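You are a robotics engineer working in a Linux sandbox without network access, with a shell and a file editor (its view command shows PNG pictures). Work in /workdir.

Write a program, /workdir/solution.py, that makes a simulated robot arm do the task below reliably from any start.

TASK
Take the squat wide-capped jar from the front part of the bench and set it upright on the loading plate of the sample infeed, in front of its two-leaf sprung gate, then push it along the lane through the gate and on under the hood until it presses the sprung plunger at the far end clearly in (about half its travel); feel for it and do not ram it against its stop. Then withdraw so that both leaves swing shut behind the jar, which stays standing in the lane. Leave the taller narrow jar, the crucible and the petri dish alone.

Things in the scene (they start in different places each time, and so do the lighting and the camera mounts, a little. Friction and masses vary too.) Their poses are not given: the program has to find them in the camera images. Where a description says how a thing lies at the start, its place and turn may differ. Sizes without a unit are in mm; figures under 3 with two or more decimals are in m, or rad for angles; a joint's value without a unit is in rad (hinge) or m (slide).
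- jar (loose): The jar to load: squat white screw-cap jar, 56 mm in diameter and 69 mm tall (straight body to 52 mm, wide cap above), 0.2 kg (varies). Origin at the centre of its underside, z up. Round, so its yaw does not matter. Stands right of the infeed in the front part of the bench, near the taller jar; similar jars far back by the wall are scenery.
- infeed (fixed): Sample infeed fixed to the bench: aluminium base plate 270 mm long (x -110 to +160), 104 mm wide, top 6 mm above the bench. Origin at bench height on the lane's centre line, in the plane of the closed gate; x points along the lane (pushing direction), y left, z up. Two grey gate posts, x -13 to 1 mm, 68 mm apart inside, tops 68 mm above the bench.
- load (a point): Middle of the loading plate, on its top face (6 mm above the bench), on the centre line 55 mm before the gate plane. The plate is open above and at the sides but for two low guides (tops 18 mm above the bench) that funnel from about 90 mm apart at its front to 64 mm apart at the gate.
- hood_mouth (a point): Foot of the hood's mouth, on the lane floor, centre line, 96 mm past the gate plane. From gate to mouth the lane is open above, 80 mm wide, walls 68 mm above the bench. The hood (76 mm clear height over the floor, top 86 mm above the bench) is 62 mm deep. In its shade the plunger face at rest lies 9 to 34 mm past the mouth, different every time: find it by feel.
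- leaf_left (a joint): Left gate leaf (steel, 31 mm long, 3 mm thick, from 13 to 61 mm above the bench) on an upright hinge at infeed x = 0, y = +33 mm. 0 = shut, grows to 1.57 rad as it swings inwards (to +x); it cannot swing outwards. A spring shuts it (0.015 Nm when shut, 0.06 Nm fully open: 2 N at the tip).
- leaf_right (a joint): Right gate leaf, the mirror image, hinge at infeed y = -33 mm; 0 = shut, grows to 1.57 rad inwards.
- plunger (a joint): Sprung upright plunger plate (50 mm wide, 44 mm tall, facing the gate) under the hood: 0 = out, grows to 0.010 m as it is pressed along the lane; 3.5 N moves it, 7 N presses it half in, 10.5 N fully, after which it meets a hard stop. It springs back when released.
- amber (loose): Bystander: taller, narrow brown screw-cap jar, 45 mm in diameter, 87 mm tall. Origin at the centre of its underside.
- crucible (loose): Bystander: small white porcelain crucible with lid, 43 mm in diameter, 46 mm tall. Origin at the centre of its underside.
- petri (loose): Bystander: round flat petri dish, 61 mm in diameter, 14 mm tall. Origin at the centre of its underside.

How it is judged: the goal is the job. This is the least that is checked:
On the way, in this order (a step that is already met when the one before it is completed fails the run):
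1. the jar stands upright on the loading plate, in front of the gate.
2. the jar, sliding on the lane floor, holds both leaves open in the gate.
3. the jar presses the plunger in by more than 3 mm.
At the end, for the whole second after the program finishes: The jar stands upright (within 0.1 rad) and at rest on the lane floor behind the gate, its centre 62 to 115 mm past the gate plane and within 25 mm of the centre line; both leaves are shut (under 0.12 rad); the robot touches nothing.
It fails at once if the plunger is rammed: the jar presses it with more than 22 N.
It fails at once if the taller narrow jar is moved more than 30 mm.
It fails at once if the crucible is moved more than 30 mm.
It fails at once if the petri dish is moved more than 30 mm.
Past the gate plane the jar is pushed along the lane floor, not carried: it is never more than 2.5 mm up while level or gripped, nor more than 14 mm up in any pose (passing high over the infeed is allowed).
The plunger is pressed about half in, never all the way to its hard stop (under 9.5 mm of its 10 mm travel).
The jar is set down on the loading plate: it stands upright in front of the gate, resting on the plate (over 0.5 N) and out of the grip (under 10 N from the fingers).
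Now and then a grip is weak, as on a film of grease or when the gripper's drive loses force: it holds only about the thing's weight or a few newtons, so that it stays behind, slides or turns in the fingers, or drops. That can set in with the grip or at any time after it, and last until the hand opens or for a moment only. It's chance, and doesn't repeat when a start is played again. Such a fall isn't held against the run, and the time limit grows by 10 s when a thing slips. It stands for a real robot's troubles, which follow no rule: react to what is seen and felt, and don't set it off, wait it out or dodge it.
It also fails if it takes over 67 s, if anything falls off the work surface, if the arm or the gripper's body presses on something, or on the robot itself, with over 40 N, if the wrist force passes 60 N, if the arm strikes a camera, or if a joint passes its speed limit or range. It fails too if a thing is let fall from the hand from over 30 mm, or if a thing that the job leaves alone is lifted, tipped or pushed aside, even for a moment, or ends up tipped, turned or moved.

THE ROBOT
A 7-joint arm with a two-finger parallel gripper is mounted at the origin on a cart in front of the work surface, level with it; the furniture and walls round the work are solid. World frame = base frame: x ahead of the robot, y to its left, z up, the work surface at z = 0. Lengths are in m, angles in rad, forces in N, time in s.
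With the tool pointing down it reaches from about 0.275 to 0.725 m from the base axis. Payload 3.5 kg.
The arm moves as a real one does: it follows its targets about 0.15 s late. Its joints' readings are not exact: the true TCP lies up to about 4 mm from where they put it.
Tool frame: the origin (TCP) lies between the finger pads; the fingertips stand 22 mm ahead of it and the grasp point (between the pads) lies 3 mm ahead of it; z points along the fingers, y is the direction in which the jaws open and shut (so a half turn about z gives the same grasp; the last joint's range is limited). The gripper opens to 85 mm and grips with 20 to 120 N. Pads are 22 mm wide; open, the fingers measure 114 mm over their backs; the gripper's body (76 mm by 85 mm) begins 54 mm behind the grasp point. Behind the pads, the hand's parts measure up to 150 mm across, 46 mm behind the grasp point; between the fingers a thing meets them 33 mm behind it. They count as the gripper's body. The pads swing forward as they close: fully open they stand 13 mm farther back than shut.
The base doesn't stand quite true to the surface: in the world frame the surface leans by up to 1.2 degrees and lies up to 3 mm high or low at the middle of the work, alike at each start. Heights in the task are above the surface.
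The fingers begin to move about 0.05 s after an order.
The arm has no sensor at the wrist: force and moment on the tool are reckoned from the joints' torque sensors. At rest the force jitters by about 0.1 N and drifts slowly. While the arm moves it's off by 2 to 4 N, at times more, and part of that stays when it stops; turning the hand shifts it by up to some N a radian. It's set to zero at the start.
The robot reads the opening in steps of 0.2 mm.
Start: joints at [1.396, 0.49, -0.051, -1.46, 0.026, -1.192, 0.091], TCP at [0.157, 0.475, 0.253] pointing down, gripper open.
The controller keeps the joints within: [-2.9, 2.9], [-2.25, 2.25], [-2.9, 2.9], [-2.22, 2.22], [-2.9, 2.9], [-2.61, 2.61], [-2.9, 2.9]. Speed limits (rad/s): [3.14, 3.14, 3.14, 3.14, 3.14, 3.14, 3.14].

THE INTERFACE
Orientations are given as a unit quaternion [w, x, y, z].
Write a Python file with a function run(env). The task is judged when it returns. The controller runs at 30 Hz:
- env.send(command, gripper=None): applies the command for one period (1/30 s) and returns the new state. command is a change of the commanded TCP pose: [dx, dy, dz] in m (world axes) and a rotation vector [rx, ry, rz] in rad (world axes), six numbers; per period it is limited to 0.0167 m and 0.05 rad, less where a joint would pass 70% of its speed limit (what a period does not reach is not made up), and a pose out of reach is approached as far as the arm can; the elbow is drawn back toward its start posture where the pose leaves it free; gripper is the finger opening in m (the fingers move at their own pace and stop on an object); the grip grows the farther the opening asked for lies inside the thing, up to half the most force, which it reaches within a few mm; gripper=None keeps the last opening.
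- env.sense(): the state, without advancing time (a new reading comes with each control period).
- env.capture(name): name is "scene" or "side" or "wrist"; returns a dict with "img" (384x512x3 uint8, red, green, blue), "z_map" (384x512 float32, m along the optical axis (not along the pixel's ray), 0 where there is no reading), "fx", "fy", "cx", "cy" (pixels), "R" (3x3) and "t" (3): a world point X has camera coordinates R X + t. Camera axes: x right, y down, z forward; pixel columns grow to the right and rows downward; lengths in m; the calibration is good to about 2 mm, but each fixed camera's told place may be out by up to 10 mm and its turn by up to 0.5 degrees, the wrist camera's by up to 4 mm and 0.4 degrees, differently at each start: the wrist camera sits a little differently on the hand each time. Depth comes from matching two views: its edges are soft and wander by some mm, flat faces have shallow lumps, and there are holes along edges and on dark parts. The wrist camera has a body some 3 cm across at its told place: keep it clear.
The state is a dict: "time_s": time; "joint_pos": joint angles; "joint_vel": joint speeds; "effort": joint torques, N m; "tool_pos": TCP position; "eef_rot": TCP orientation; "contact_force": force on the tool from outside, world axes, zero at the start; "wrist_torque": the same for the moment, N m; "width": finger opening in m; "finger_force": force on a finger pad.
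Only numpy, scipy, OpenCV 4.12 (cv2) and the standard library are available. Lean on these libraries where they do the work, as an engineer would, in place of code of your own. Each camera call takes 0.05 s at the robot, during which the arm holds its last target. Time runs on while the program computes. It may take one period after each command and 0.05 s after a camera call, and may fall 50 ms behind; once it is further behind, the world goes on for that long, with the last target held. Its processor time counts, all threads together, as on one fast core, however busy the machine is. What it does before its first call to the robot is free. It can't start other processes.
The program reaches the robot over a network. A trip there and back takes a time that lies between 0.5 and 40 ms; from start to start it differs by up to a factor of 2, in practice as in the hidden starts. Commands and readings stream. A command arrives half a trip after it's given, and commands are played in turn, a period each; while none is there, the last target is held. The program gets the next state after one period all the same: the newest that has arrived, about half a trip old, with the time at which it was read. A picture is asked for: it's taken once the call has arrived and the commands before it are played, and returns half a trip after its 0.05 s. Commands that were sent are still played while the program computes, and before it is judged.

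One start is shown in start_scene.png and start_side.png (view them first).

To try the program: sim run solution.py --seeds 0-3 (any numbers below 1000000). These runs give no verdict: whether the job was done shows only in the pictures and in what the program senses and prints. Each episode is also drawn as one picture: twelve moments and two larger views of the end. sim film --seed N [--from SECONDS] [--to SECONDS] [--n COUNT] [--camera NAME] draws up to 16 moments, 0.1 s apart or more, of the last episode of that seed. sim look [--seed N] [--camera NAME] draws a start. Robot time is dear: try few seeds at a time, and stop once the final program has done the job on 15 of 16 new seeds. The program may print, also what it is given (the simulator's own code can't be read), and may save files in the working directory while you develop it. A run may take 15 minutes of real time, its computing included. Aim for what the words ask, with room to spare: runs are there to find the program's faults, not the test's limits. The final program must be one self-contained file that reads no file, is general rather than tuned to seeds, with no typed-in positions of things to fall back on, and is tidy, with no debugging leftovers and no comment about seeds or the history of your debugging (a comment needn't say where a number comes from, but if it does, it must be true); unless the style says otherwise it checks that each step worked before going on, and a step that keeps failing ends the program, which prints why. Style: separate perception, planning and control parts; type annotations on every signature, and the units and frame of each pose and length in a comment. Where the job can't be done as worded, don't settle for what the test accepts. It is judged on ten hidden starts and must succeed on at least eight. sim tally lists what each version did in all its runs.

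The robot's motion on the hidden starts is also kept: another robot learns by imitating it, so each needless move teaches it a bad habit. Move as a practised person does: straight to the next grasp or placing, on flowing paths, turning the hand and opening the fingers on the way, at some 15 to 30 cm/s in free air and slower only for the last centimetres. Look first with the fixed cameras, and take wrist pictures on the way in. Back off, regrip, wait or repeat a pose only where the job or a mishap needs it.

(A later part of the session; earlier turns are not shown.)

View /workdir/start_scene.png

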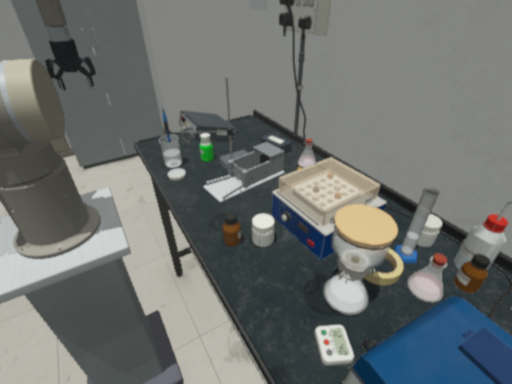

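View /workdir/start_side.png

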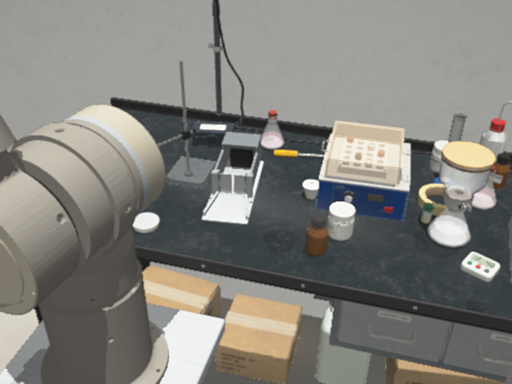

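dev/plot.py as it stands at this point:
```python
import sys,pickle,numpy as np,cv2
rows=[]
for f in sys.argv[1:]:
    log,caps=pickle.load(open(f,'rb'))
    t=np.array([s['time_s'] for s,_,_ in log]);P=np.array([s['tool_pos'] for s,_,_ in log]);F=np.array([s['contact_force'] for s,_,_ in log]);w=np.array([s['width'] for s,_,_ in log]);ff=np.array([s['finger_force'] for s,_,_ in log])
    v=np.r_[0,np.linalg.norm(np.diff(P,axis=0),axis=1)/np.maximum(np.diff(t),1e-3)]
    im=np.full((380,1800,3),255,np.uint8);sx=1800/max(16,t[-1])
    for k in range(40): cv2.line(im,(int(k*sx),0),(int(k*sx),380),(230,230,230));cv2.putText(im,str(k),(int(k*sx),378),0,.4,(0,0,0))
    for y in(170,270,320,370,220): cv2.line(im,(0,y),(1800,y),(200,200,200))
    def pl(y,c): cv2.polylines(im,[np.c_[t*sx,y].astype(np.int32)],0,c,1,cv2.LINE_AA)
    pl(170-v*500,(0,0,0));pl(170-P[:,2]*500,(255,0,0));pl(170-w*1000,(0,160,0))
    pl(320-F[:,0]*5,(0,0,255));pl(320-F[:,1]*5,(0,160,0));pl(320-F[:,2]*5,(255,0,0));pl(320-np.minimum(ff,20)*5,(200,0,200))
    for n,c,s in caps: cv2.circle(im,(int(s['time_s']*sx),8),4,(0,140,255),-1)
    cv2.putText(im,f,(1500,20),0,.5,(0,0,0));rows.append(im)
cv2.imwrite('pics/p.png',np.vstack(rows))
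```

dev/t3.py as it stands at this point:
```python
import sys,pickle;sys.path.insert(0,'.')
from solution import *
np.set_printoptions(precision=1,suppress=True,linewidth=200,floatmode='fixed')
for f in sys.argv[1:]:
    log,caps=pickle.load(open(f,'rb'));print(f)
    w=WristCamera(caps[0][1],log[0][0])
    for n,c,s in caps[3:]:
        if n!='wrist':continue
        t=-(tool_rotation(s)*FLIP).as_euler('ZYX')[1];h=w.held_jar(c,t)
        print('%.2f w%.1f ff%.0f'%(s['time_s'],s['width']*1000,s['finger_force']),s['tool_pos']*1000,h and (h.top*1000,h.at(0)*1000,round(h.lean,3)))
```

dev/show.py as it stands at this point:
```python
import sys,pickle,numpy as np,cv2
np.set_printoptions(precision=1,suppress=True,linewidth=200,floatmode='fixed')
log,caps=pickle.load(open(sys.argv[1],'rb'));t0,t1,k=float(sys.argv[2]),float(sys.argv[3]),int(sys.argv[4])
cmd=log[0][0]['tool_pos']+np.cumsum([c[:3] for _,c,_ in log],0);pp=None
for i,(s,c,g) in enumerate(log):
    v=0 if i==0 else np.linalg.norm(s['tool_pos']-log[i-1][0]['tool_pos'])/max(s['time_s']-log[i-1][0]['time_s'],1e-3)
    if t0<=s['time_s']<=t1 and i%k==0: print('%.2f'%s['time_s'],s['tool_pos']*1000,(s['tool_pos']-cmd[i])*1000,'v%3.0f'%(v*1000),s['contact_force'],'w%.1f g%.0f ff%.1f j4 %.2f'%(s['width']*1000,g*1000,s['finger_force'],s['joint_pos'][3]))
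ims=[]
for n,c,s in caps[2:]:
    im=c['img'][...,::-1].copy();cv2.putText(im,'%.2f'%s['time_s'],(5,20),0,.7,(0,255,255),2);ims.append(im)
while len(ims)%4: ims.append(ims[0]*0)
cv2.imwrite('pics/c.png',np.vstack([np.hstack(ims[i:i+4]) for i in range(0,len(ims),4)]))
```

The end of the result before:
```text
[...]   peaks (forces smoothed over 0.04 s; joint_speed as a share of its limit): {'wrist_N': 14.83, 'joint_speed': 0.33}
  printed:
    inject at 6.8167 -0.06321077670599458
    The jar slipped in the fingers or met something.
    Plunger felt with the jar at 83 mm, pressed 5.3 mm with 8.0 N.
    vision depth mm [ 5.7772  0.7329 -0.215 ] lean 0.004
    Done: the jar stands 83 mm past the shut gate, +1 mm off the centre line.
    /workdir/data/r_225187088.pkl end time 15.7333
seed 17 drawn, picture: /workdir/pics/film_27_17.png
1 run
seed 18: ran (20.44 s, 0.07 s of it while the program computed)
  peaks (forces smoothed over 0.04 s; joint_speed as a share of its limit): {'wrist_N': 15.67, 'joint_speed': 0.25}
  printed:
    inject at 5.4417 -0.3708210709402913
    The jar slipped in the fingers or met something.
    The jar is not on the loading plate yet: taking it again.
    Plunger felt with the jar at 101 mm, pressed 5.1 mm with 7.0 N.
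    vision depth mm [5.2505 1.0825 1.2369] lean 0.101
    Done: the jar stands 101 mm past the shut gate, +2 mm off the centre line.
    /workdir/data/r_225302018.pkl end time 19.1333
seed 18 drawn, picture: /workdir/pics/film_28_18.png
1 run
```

```bash
cd /workdir; python3 dev/plot.py data/r_225006165.pkl data/r_225082477.pkl data/r_225187088.pkl data/r_225302018.pkl; python3 dev/t3.py data/r_225006165.pkl data/r_225082477.pkl data/r_225187088.pkl data/r_225302018.pkl; python3 dev/show.py data/r_225302018.pkl 5.2 6.6 1;  python3 dev/show.py data/r_225006165.pkl 8.1 13.5 3
```

View /workdir/pics/p.png

View /workdir/pics/c.png

```text
data/r_225006165.pkl
4.88 w76.0 ff0 [ 440.2 -470.4  161.7] None
9.03 w55.3 ff0 [ 398.1 -148.0   93.9] None
9.24 w67.9 ff0 [ 398.1 -147.7   93.8] None
12.68 w54.4 ff20 [410.7 -99.2  88.7] (array([ 0.4,  0.1, 21.8]), array([ -0.3,  -0.4, -47.2]), 0.013)
13.69 w67.9 ff0 [423.8 -88.6  54.9] (array([ 1.7, -0.5, 23.0]), array([  1.0,  -1.2, -46.0]), 0.015)
18.07 w12.1 ff5 [ 528.0 -102.2   54.5] None
20.08 w12.1 ff0 [456.9 -96.2 146.0] None
20.16 w12.1 ff0 [457.0 -95.9 146.0] None
data/r_225082477.pkl
3.88 w76.0 ff0 [ 435.2 -219.5  180.4] None
6.34 w55.3 ff0 [ 478.8 -121.5   94.9] (array([-3.5, -0.1, -6.9]), array([ -3.5,  -2.4, -75.9]), 0.033)
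7.42 w55.3 ff0 [495.4 -85.0  94.5] (array([-12.7,  -3.1, -17.4]), array([-13.3,  -3.4, -86.4]), 0.01)
7.62 w67.9 ff0 [495.9 -84.4  94.5] (array([-12.8,  -3.3, -17.1]), array([-13.4,  -3.7, -86.1]), 0.01)
11.82 w12.1 ff5 [594.8 -84.3  54.3] (array([39.1,  3.3, 22.2]), array([ 38.6,   3.0, -46.8]), 0.008)
13.82 w12.1 ff0 [529.7 -86.6 145.3] None
13.90 w12.1 ff0 [529.8 -86.6 145.5] None
data/r_225187088.pkl
3.98 w76.0 ff0 [ 411.2 -332.1  173.0] None
7.62 w55.3 ff2 [437.1 -94.8  95.1] (array([-4.2,  0.3, -7.9]), array([ -2.1,  -6.7, -76.5]), 0.106)
8.57 w55.3 ff0 [447.8 -77.3  95.6] (array([-10.9,  -9.4, -17.7]), array([-10.7,  -9.5, -86.7]), 0.003)
8.78 w67.9 ff0 [447.7 -77.5  95.8] (array([-10.8,  -9.2, -18.0]), array([-10.4,  -9.2, -87.0]), 0.005)
13.68 w12.1 ff4 [551.0 -83.7  54.8] (array([38.8,  2.3, 22.5]), array([ 39.4,   2.4, -46.5]), 0.009)
15.68 w12.1 ff0 [482.4 -81.4 146.2] None
15.73 w12.1 ff0 [482.4 -81.4 146.3] None
data/r_225302018.pkl
4.41 w76.0 ff0 [ 427.6 -454.9  168.5] None
6.34 w54.9 ff0 [ 430.1 -474.0   71.1] (array([-1.4,  0.1, -5.4]), array([ -0.8,  -0.2, -74.4]), 0.009)
7.65 w67.9 ff0 [ 430.3 -473.9   62.8] (array([-1.8, -0.7,  2.7]), array([ -1.1,  -0.8, -66.3]), 0.011)
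10.65 w54.4 ff20 [ 410.8 -113.0   93.9] (array([-1.1, -0.0, 21.7]), array([ -0.6,  -0.1, -47.3]), 0.007)
11.66 w67.9 ff0 [ 419.0 -101.8   55.5] (array([ 0.2, -0.5, 22.8]), array([  0.0,  -0.6, -46.2]), 0.003)
16.99 w12.1 ff4 [ 538.4 -120.7   55.1] None
19.07 w12.1 ff0 [ 452.5 -110.7  146.6] None
19.13 w12.1 ff0 [ 452.4 -110.7  146.5] None
5.21 [ 431.5 -476.6   49.5] [ 1.7  0.2 10.2] v 60 [ 1.4 -1.5  0.1] w76.0 g54 ff0.0 j4 -1.15
5.24 [ 431.5 -476.7   47.8] [1.7 0.1 8.5] v 50 [ 2.3 -1.2  0.4] w76.0 g54 ff0.0 j4 -1.15
5.28 [ 431.4 -476.7   46.5] [1.6 0.1 7.1] v 40 [ 2.5 -1.7  0.3] w72.5 g54 ff0.0 j4 -1.15
5.31 [ 431.3 -476.6   45.5] [1.6 0.2 6.2] v 29 [ 2.4 -1.6  0.4] w67.9 g54 ff0.0 j4 -1.15
5.34 [ 431.3 -476.6   44.9] [1.5 0.2 5.6] v 18 [ 2.6 -1.9  0.7] w63.2 g54 ff0.0 j4 -1.15
5.38 [ 431.3 -476.7   44.6] [1.5 0.1 5.3] v  9 [ 2.6 -1.8  0.6] w58.3 g54 ff0.0 j4 -1.15
5.41 [ 431.4 -476.9   44.6] [ 1.6 -0.1  5.3] v  7 [1.3 1.4 7.3] w54.8 g54 ff6.8 j4 -1.15
5.44 [ 431.5 -477.2   44.7] [ 1.7 -0.4  5.4] v  9 [ 2.9 -2.2  2.7] w54.4 g54 ff19.2 j4 -1.15
5.47 [ 431.5 -477.2   44.6] [ 1.8 -0.4  4.5] v  4 [ 1.9  0.5 14.1] w54.4 g55 ff19.8 j4 -1.15
5.51 [ 431.5 -477.3   44.6] [ 1.8 -0.5  3.6] v  2 [ 2.0  0.1 13.5] w54.4 g55 ff19.7 j4 -1.16
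5.54 [ 431.5 -477.3   44.3] [ 1.7 -0.4  1.4] v 11 [ 2.9 -2.6  3.1] w54.9 g55 ff0.9 j4 -1.16
5.58 [ 431.2 -476.9   43.5] [ 1.4  0.1 -2.0] v 29 [ 3.1 -2.1  0.8] w54.9 g55 ff0.3 j4 -1.16
5.61 [ 430.8 -476.4   43.1] [ 1.0  0.7 -5.9] v 23 [ 1.7 -0.9 -0.0] w54.9 g55 ff0.4 j4 -1.16
5.64 [ 430.8 -476.3   43.6] [ 1.0  0.8 -9.6] v 15 [ 2.2 -1.4 -1.8] w54.9 g55 ff0.4 j4 -1.16
5.67 [ 430.7 -476.1   44.9] [  1.0   0.8 -13.3] v 40 [ 2.7 -1.5 -1.6] w54.9 g55 ff0.5 j4 -1.16
5.71 [ 430.5 -475.8   47.0] [  1.1   0.2 -16.1] v 65 [ 2.7 -1.2 -2.6] w54.9 g55 ff0.5 j4 -1.16
5.74 [ 430.2 -475.5   50.0] [  1.2  -1.0 -17.5] v 89 [ 2.7  0.1 -3.1] w54.9 g55 ff0.6 j4 -1.16
5.78 [ 430.0 -475.4   53.7] [  0.9  -0.8 -13.7] v113 [ 1.1  0.5 -3.0] w54.9 g55 ff0.6 j4 -1.16
5.81 [ 430.0 -475.5   58.3] [ 1.0 -0.9 -9.2] v136 [ 0.2  1.2 -1.8] w54.9 g55 ff0.5 j4 -1.16
5.84 [ 430.5 -475.9   63.3] [ 1.5 -1.3 -4.1] v151 [ 0.6  1.9 -0.5] w54.9 g55 ff0.2 j4 -1.16
5.88 [ 431.2 -476.5   67.9] [ 2.2 -2.0  0.5] v142 [0.0 0.4 1.1] w54.9 g55 ff0.3 j4 -1.16
5.91 [ 431.7 -477.0   71.2] [ 2.7 -2.5  3.7] v100 [ 0.4 -0.3  1.4] w54.9 g55 ff0.2 j4 -1.16
5.94 [ 431.7 -477.0   72.8] [ 2.7 -2.5  5.4] v 48 [ 0.5 -0.9  0.7] w54.9 g55 ff0.2 j4 -1.16
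5.97 [ 431.5 -476.6   73.2] [ 2.5 -2.0  5.7] v 18 [ 0.1 -0.9  0.4] w54.9 g55 ff0.3 j4 -1.16
6.01 [ 431.3 -475.8   72.9] [ 2.2 -1.3  5.4] v 26 [0.7 0.0 1.1] w54.9 g55 ff0.3 j4 -1.16
6.04 [ 431.0 -475.1   72.3] [ 2.0 -0.5  4.9] v 28 [ 0.8 -0.8  0.5] w54.9 g55 ff0.2 j4 -1.16
6.08 [ 430.8 -474.5   71.7] [1.8 0.1 4.3] v 26 [ 1.0 -0.6  0.5] w54.9 g55 ff0.2 j4 -1.17
6.11 [ 430.6 -474.1   71.4] [1.6 0.4 3.9] v 16 [ 0.9 -0.6  0.3] w54.9 g55 ff0.2 j4 -1.17
6.14 [ 430.6 -474.1   71.2] [1.5 0.5 3.8] v  5 [ 1.3 -0.9  0.6] w54.9 g55 ff0.2 j4 -1.17
6.17 [ 430.4 -474.1   71.1] [1.4 0.5 3.7] v  4 [ 1.3 -0.7  0.4] w54.9 g55 ff0.1 j4 -1.17
6.21 [ 430.3 -474.1   71.0] [1.3 0.5 3.6] v  6 [ 1.1 -0.9  0.2] w54.9 g55 ff0.2 j4 -1.17
6.24 [ 430.2 -474.0   70.9] [1.2 0.5 3.5] v  5 [ 1.3 -0.9 -0.1] w54.9 g55 ff0.2 j4 -1.17
6.28 [ 430.1 -474.0   70.9] [1.1 0.5 3.5] v  2 [ 1.4 -0.7 -0.3] w54.9 g55 ff0.2 j4 -1.17
6.38 [ 430.0 -474.0   71.1] [1.0 0.6 3.9] v  2 [ 1.5 -0.8 -0.4] w54.9 g55 ff0.2 j4 -1.17
6.41 [ 430.0 -474.0   71.2] [1.0 0.6 4.2] v  3 [ 1.4 -0.7 -0.3] w54.9 g55 ff0.2 j4 -1.17
6.44 [ 430.0 -474.0   71.3] [1.0 0.6 4.4] v  2 [ 1.3 -0.7 -0.2] w54.9 g55 ff0.2 j4 -1.17
6.47 [ 430.0 -474.0   71.3] [1.0 0.6 4.6] v  1 [ 1.4 -0.8 -0.2] w54.9 g55 ff0.2 j4 -1.17
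6.51 [ 430.0 -474.0   71.3] [1.0 0.6 4.8] v  1 [ 1.5 -0.6  0.1] w54.9 g55 ff0.2 j4 -1.17
6.54 [ 430.0 -474.0   71.2] [1.0 0.5 4.9] v  3 [ 1.3 -0.0  0.5] w54.9 g55 ff0.2 j4 -1.17
6.58 [ 430.1 -474.0   71.1] [1.0 0.5 4.9] v  4 [1.2 0.1 0.9] w54.9 g55 ff0.2 j4 -1.17
8.12 [ 372.8 -211.0   91.3] [ -9.8 -30.2   6.9] v179 [-0.4  1.5 -1.5] w54.4 g54 ff19.7 j4 -2.16
8.22 [ 379.9 -194.5   91.7] [ -9.8 -30.2   6.9] v179 [-1.3  2.2 -2.7] w54.4 g54 ff19.7 j4 -2.16
8.32 [ 387.1 -178.1   92.2] [ -9.7 -30.2   6.9] v179 [-1.2  0.6 -0.2] w55.1 g55 ff0.0 j4 -2.16
8.42 [ 394.7 -162.0   93.0] [ -2.1 -14.0   3.5] v175 [-0.0  1.9 -0.2] w55.3 g55 ff0.0 j4 -2.17
8.52 [ 396.8 -151.8   94.6] [ 0.0 -3.8  5.1] v 68 [ 0.0  2.9 -0.9] w55.3 g55 ff0.0 j4 -2.17
8.62 [ 398.2 -148.7   95.0] [ 1.4 -0.7  5.5] v 21 [-1.2  3.1 -0.5] w55.3 g55 ff0.0 j4 -2.16
8.72 [ 398.7 -148.7   95.4] [ 1.9 -0.7  5.9] v  6 [-1.0  2.5 -0.0] w55.3 g55 ff0.0 j4 -2.16
8.82 [ 398.2 -148.4   94.6] [ 1.5 -0.4  5.1] v 10 [-1.1  2.5  0.2] w55.3 g55 ff0.0 j4 -2.15
8.92 [ 398.1 -148.1   94.1] [ 1.3 -0.2  4.6] v  4 [-1.8  2.5  0.3] w55.3 g55 ff0.0 j4 -2.15
9.10 [ 398.1 -147.9   93.8] [1.3 0.1 4.3] v  1 [-1.6  2.6  0.9] w55.3 g68 ff0.0 j4 -2.14
9.28 [ 398.1 -147.7   93.8] [1.3 0.3 3.4] v  1 [-1.4  2.2  1.2] w68.1 g76 ff0.0 j4 -2.14
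9.38 [ 398.0 -147.8   93.9] [ 1.2  0.4 -1.8] v  5 [-1.3  2.1  1.3] w74.7 g76 ff0.0 j4 -2.14
9.47 [ 396.7 -147.4   95.2] [  0.1   1.9 -13.0] v 30 [-1.5  1.1 -0.5] w76.0 g76 ff0.0 j4 -2.14
9.57 [ 396.5 -147.8  103.4] [  0.5   6.6 -15.4] v107 [-1.0  1.9 -0.7] w76.0 g76 ff0.0 j4 -2.13
9.68 [ 397.6 -150.2  115.5] [ 2.7 12.8 -7.2] v123 [-0.5  3.4  0.5] w76.0 g76 ff0.0 j4 -2.11
9.78 [ 396.9 -157.4  123.9] [ 3.7 18.6  1.3] v100 [-2.1  1.6  0.9] w76.0 g76 ff0.0 j4 -2.10
9.88 [ 395.4 -167.2  126.4] [ 4.6 26.1  4.4] v111 [-0.9  0.8 -0.0] w76.0 g76 ff0.0 j4 -2.10
9.97 [ 393.0 -181.1  126.3] [ 4.6 30.5  4.7] v157 [-0.9  3.6 -0.0] w76.0 g76 ff0.0 j4 -2.09
10.07 [ 390.5 -198.4  125.8] [ 4.1 27.6  4.7] v180 [-1.1  2.5 -0.9] w76.0 g76 ff0.0 j4 -2.07
10.18 [ 388.8 -215.7  126.7] [ 3.7 20.0  8.4] v164 [-1.0  1.4 -0.6] w76.0 g76 ff0.0 j4 -2.05
10.28 [ 387.2 -229.3  125.7] [ 2.8 12.0 16.0] v123 [-0.9  1.4 -1.4] w76.0 g76 ff0.0 j4 -2.02
10.38 [ 386.2 -238.2  120.8] [ 2.1  4.6 27.9] v100 [-1.3  0.6  1.5] w76.0 g76 ff0.0 j4 -2.01
10.47 [ 385.4 -242.3  109.4] [ 1.3 -0.1 36.7] v143 [-1.4  0.6  0.5] w76.0 g76 ff0.0 j4 -2.00
10.57 [ 387.0 -244.2   92.2] [ 2.9 -2.4 33.6] v186 [-0.5  0.6  0.3] w76.0 g76 ff0.0 j4 -2.01
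10.68 [ 386.0 -243.0   74.4] [ 1.9 -1.4 24.8] v165 [-1.6  1.8  0.6] w76.0 g76 ff0.0 j4 -2.01
10.78 [ 385.8 -242.4   61.8] [ 1.6 -1.0 18.0] v109 [-2.6  0.2  0.5] w76.0 g76 ff0.0 j4 -2.02
10.88 [ 386.0 -242.0   53.5] [ 1.9 -0.6 11.4] v 72 [-1.8 -0.8  0.5] w76.0 g54 ff0.0 j4 -2.02
10.97 [ 386.0 -241.0   48.6] [1.9 0.4 6.6] v 39 [-2.4 -0.4 -0.0] w69.1 g54 ff0.0 j4 -2.02
11.07 [ 384.9 -240.6   47.0] [0.8 0.8 4.9] v 13 [-1.4  0.8 -0.4] w55.1 g54 ff0.2 j4 -2.02
11.18 [ 385.1 -241.1   47.1] [1.0 0.4 3.3] v  6 [-2.8  1.5  5.4] w54.4 g54 ff19.6 j4 -2.01
11.28 [ 385.2 -241.1   47.3] [ 1.1  0.5 -4.4] v  9 [-2.2  0.3 -2.3] w54.4 g54 ff19.7 j4 -2.01
11.38 [ 383.8 -240.0   49.7] [  0.6   1.4 -16.7] v 47 [-2.4  0.3 -3.1] w54.4 g54 ff19.7 j4 -2.01
11.47 [ 383.8 -240.4   60.3] [  5.0  -1.7 -17.6] v132 [-1.7  0.8 -1.0] w54.4 g54 ff19.7 j4 -2.00
11.57 [ 383.1 -240.5   74.7] [11.7 -7.0 -8.0] v137 [-1.7  3.2 -0.7] w54.4 g54 ff19.7 j4 -2.00
11.68 [ 380.0 -238.4   84.8] [ 20.4 -14.3   1.6] v101 [ 0.3  1.4 -0.5] w54.4 g54 ff19.7 j4 -2.00
11.78 [ 369.1 -230.0   87.1] [ 20.1 -19.6   3.5] v165 [-1.0  1.7  1.2] w54.4 g54 ff19.7 j4 -2.04
11.88 [ 357.2 -218.5   87.6] [ 12.5 -23.1   3.6] v167 [-1.6  0.5 -1.3] w54.4 g54 ff19.7 j4 -2.08
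11.97 [ 349.2 -204.6   88.3] [  3.1 -24.9   3.9] v157 [-1.2  0.8 -1.6] w54.4 g54 ff19.7 j4 -2.12
12.07 [ 347.0 -189.6   88.9] [ -6.5 -27.0   4.0] v152 [-1.7  0.3 -2.6] w54.4 g54 ff19.7 j4 -2.14
12.18 [ 350.4 -173.7   89.4] [-14.8 -27.9   4.1] v173 [-1.6  0.6 -1.8] w54.4 g54 ff19.7 j4 -2.15
12.28 [ 359.0 -156.8   90.7] [-20.2 -26.2   5.0] v196 [-1.8  1.5 -0.7] w54.4 g54 ff19.7 j4 -2.15
12.38 [ 369.7 -140.2   90.7] [-24.5 -23.9   4.6] v203 [-2.7  0.5 -2.7] w54.4 g54 ff19.7 j4 -2.14
12.47 [ 384.0 -125.2   91.0] [-23.3 -21.5   5.1] v210 [-1.3  1.2 -1.6] w54.4 g54 ff19.7 j4 -2.11
12.57 [ 398.7 -111.1   91.1] [-17.2 -15.7  10.0] v195 [-2.2  2.1 -1.4] w54.4 g54 ff19.7 j4 -2.08
12.75 [415.0 -94.5  85.6] [-5.4 -3.8 13.3] v 94 [-1.3  3.0 -1.4] w54.4 g54 ff19.7 j4 -2.05
12.85 [418.5 -91.9  81.5] [-3.2 -2.6 17.6] v 64 [-1.0  2.7 -1.3] w54.4 g54 ff19.7 j4 -2.04
12.95 [421.0 -91.4  74.2] [-0.8 -2.3 15.9] v 86 [-1.3  1.2 -1.6] w54.4 g54 ff19.7 j4 -2.04
13.05 [423.5 -89.1  66.9] [ 1.7 -0.1 12.0] v 68 [-1.4  2.6 -1.6] w54.4 g54 ff19.7 j4 -2.04
13.15 [423.8 -89.0  62.1] [ 2.0 -0.1  9.3] v 43 [-1.9  2.5 -1.5] w54.4 g54 ff19.7 j4 -2.04
13.25 [423.3 -89.1  59.0] [ 1.4 -0.2  7.7] v 26 [-2.3  2.4 -0.8] w54.4 g54 ff19.7 j4 -2.05
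13.35 [423.4 -89.0  57.0] [ 1.5 -0.1  7.0] v 18 [-2.3  2.6 -1.0] w54.4 g54 ff19.7 j4 -2.05
13.45 [423.5 -88.8  55.5] [ 1.6 -0.0  6.6] v 14 [-2.0  2.7 -1.0] w54.4 g54 ff19.7 j4 -2.05
```

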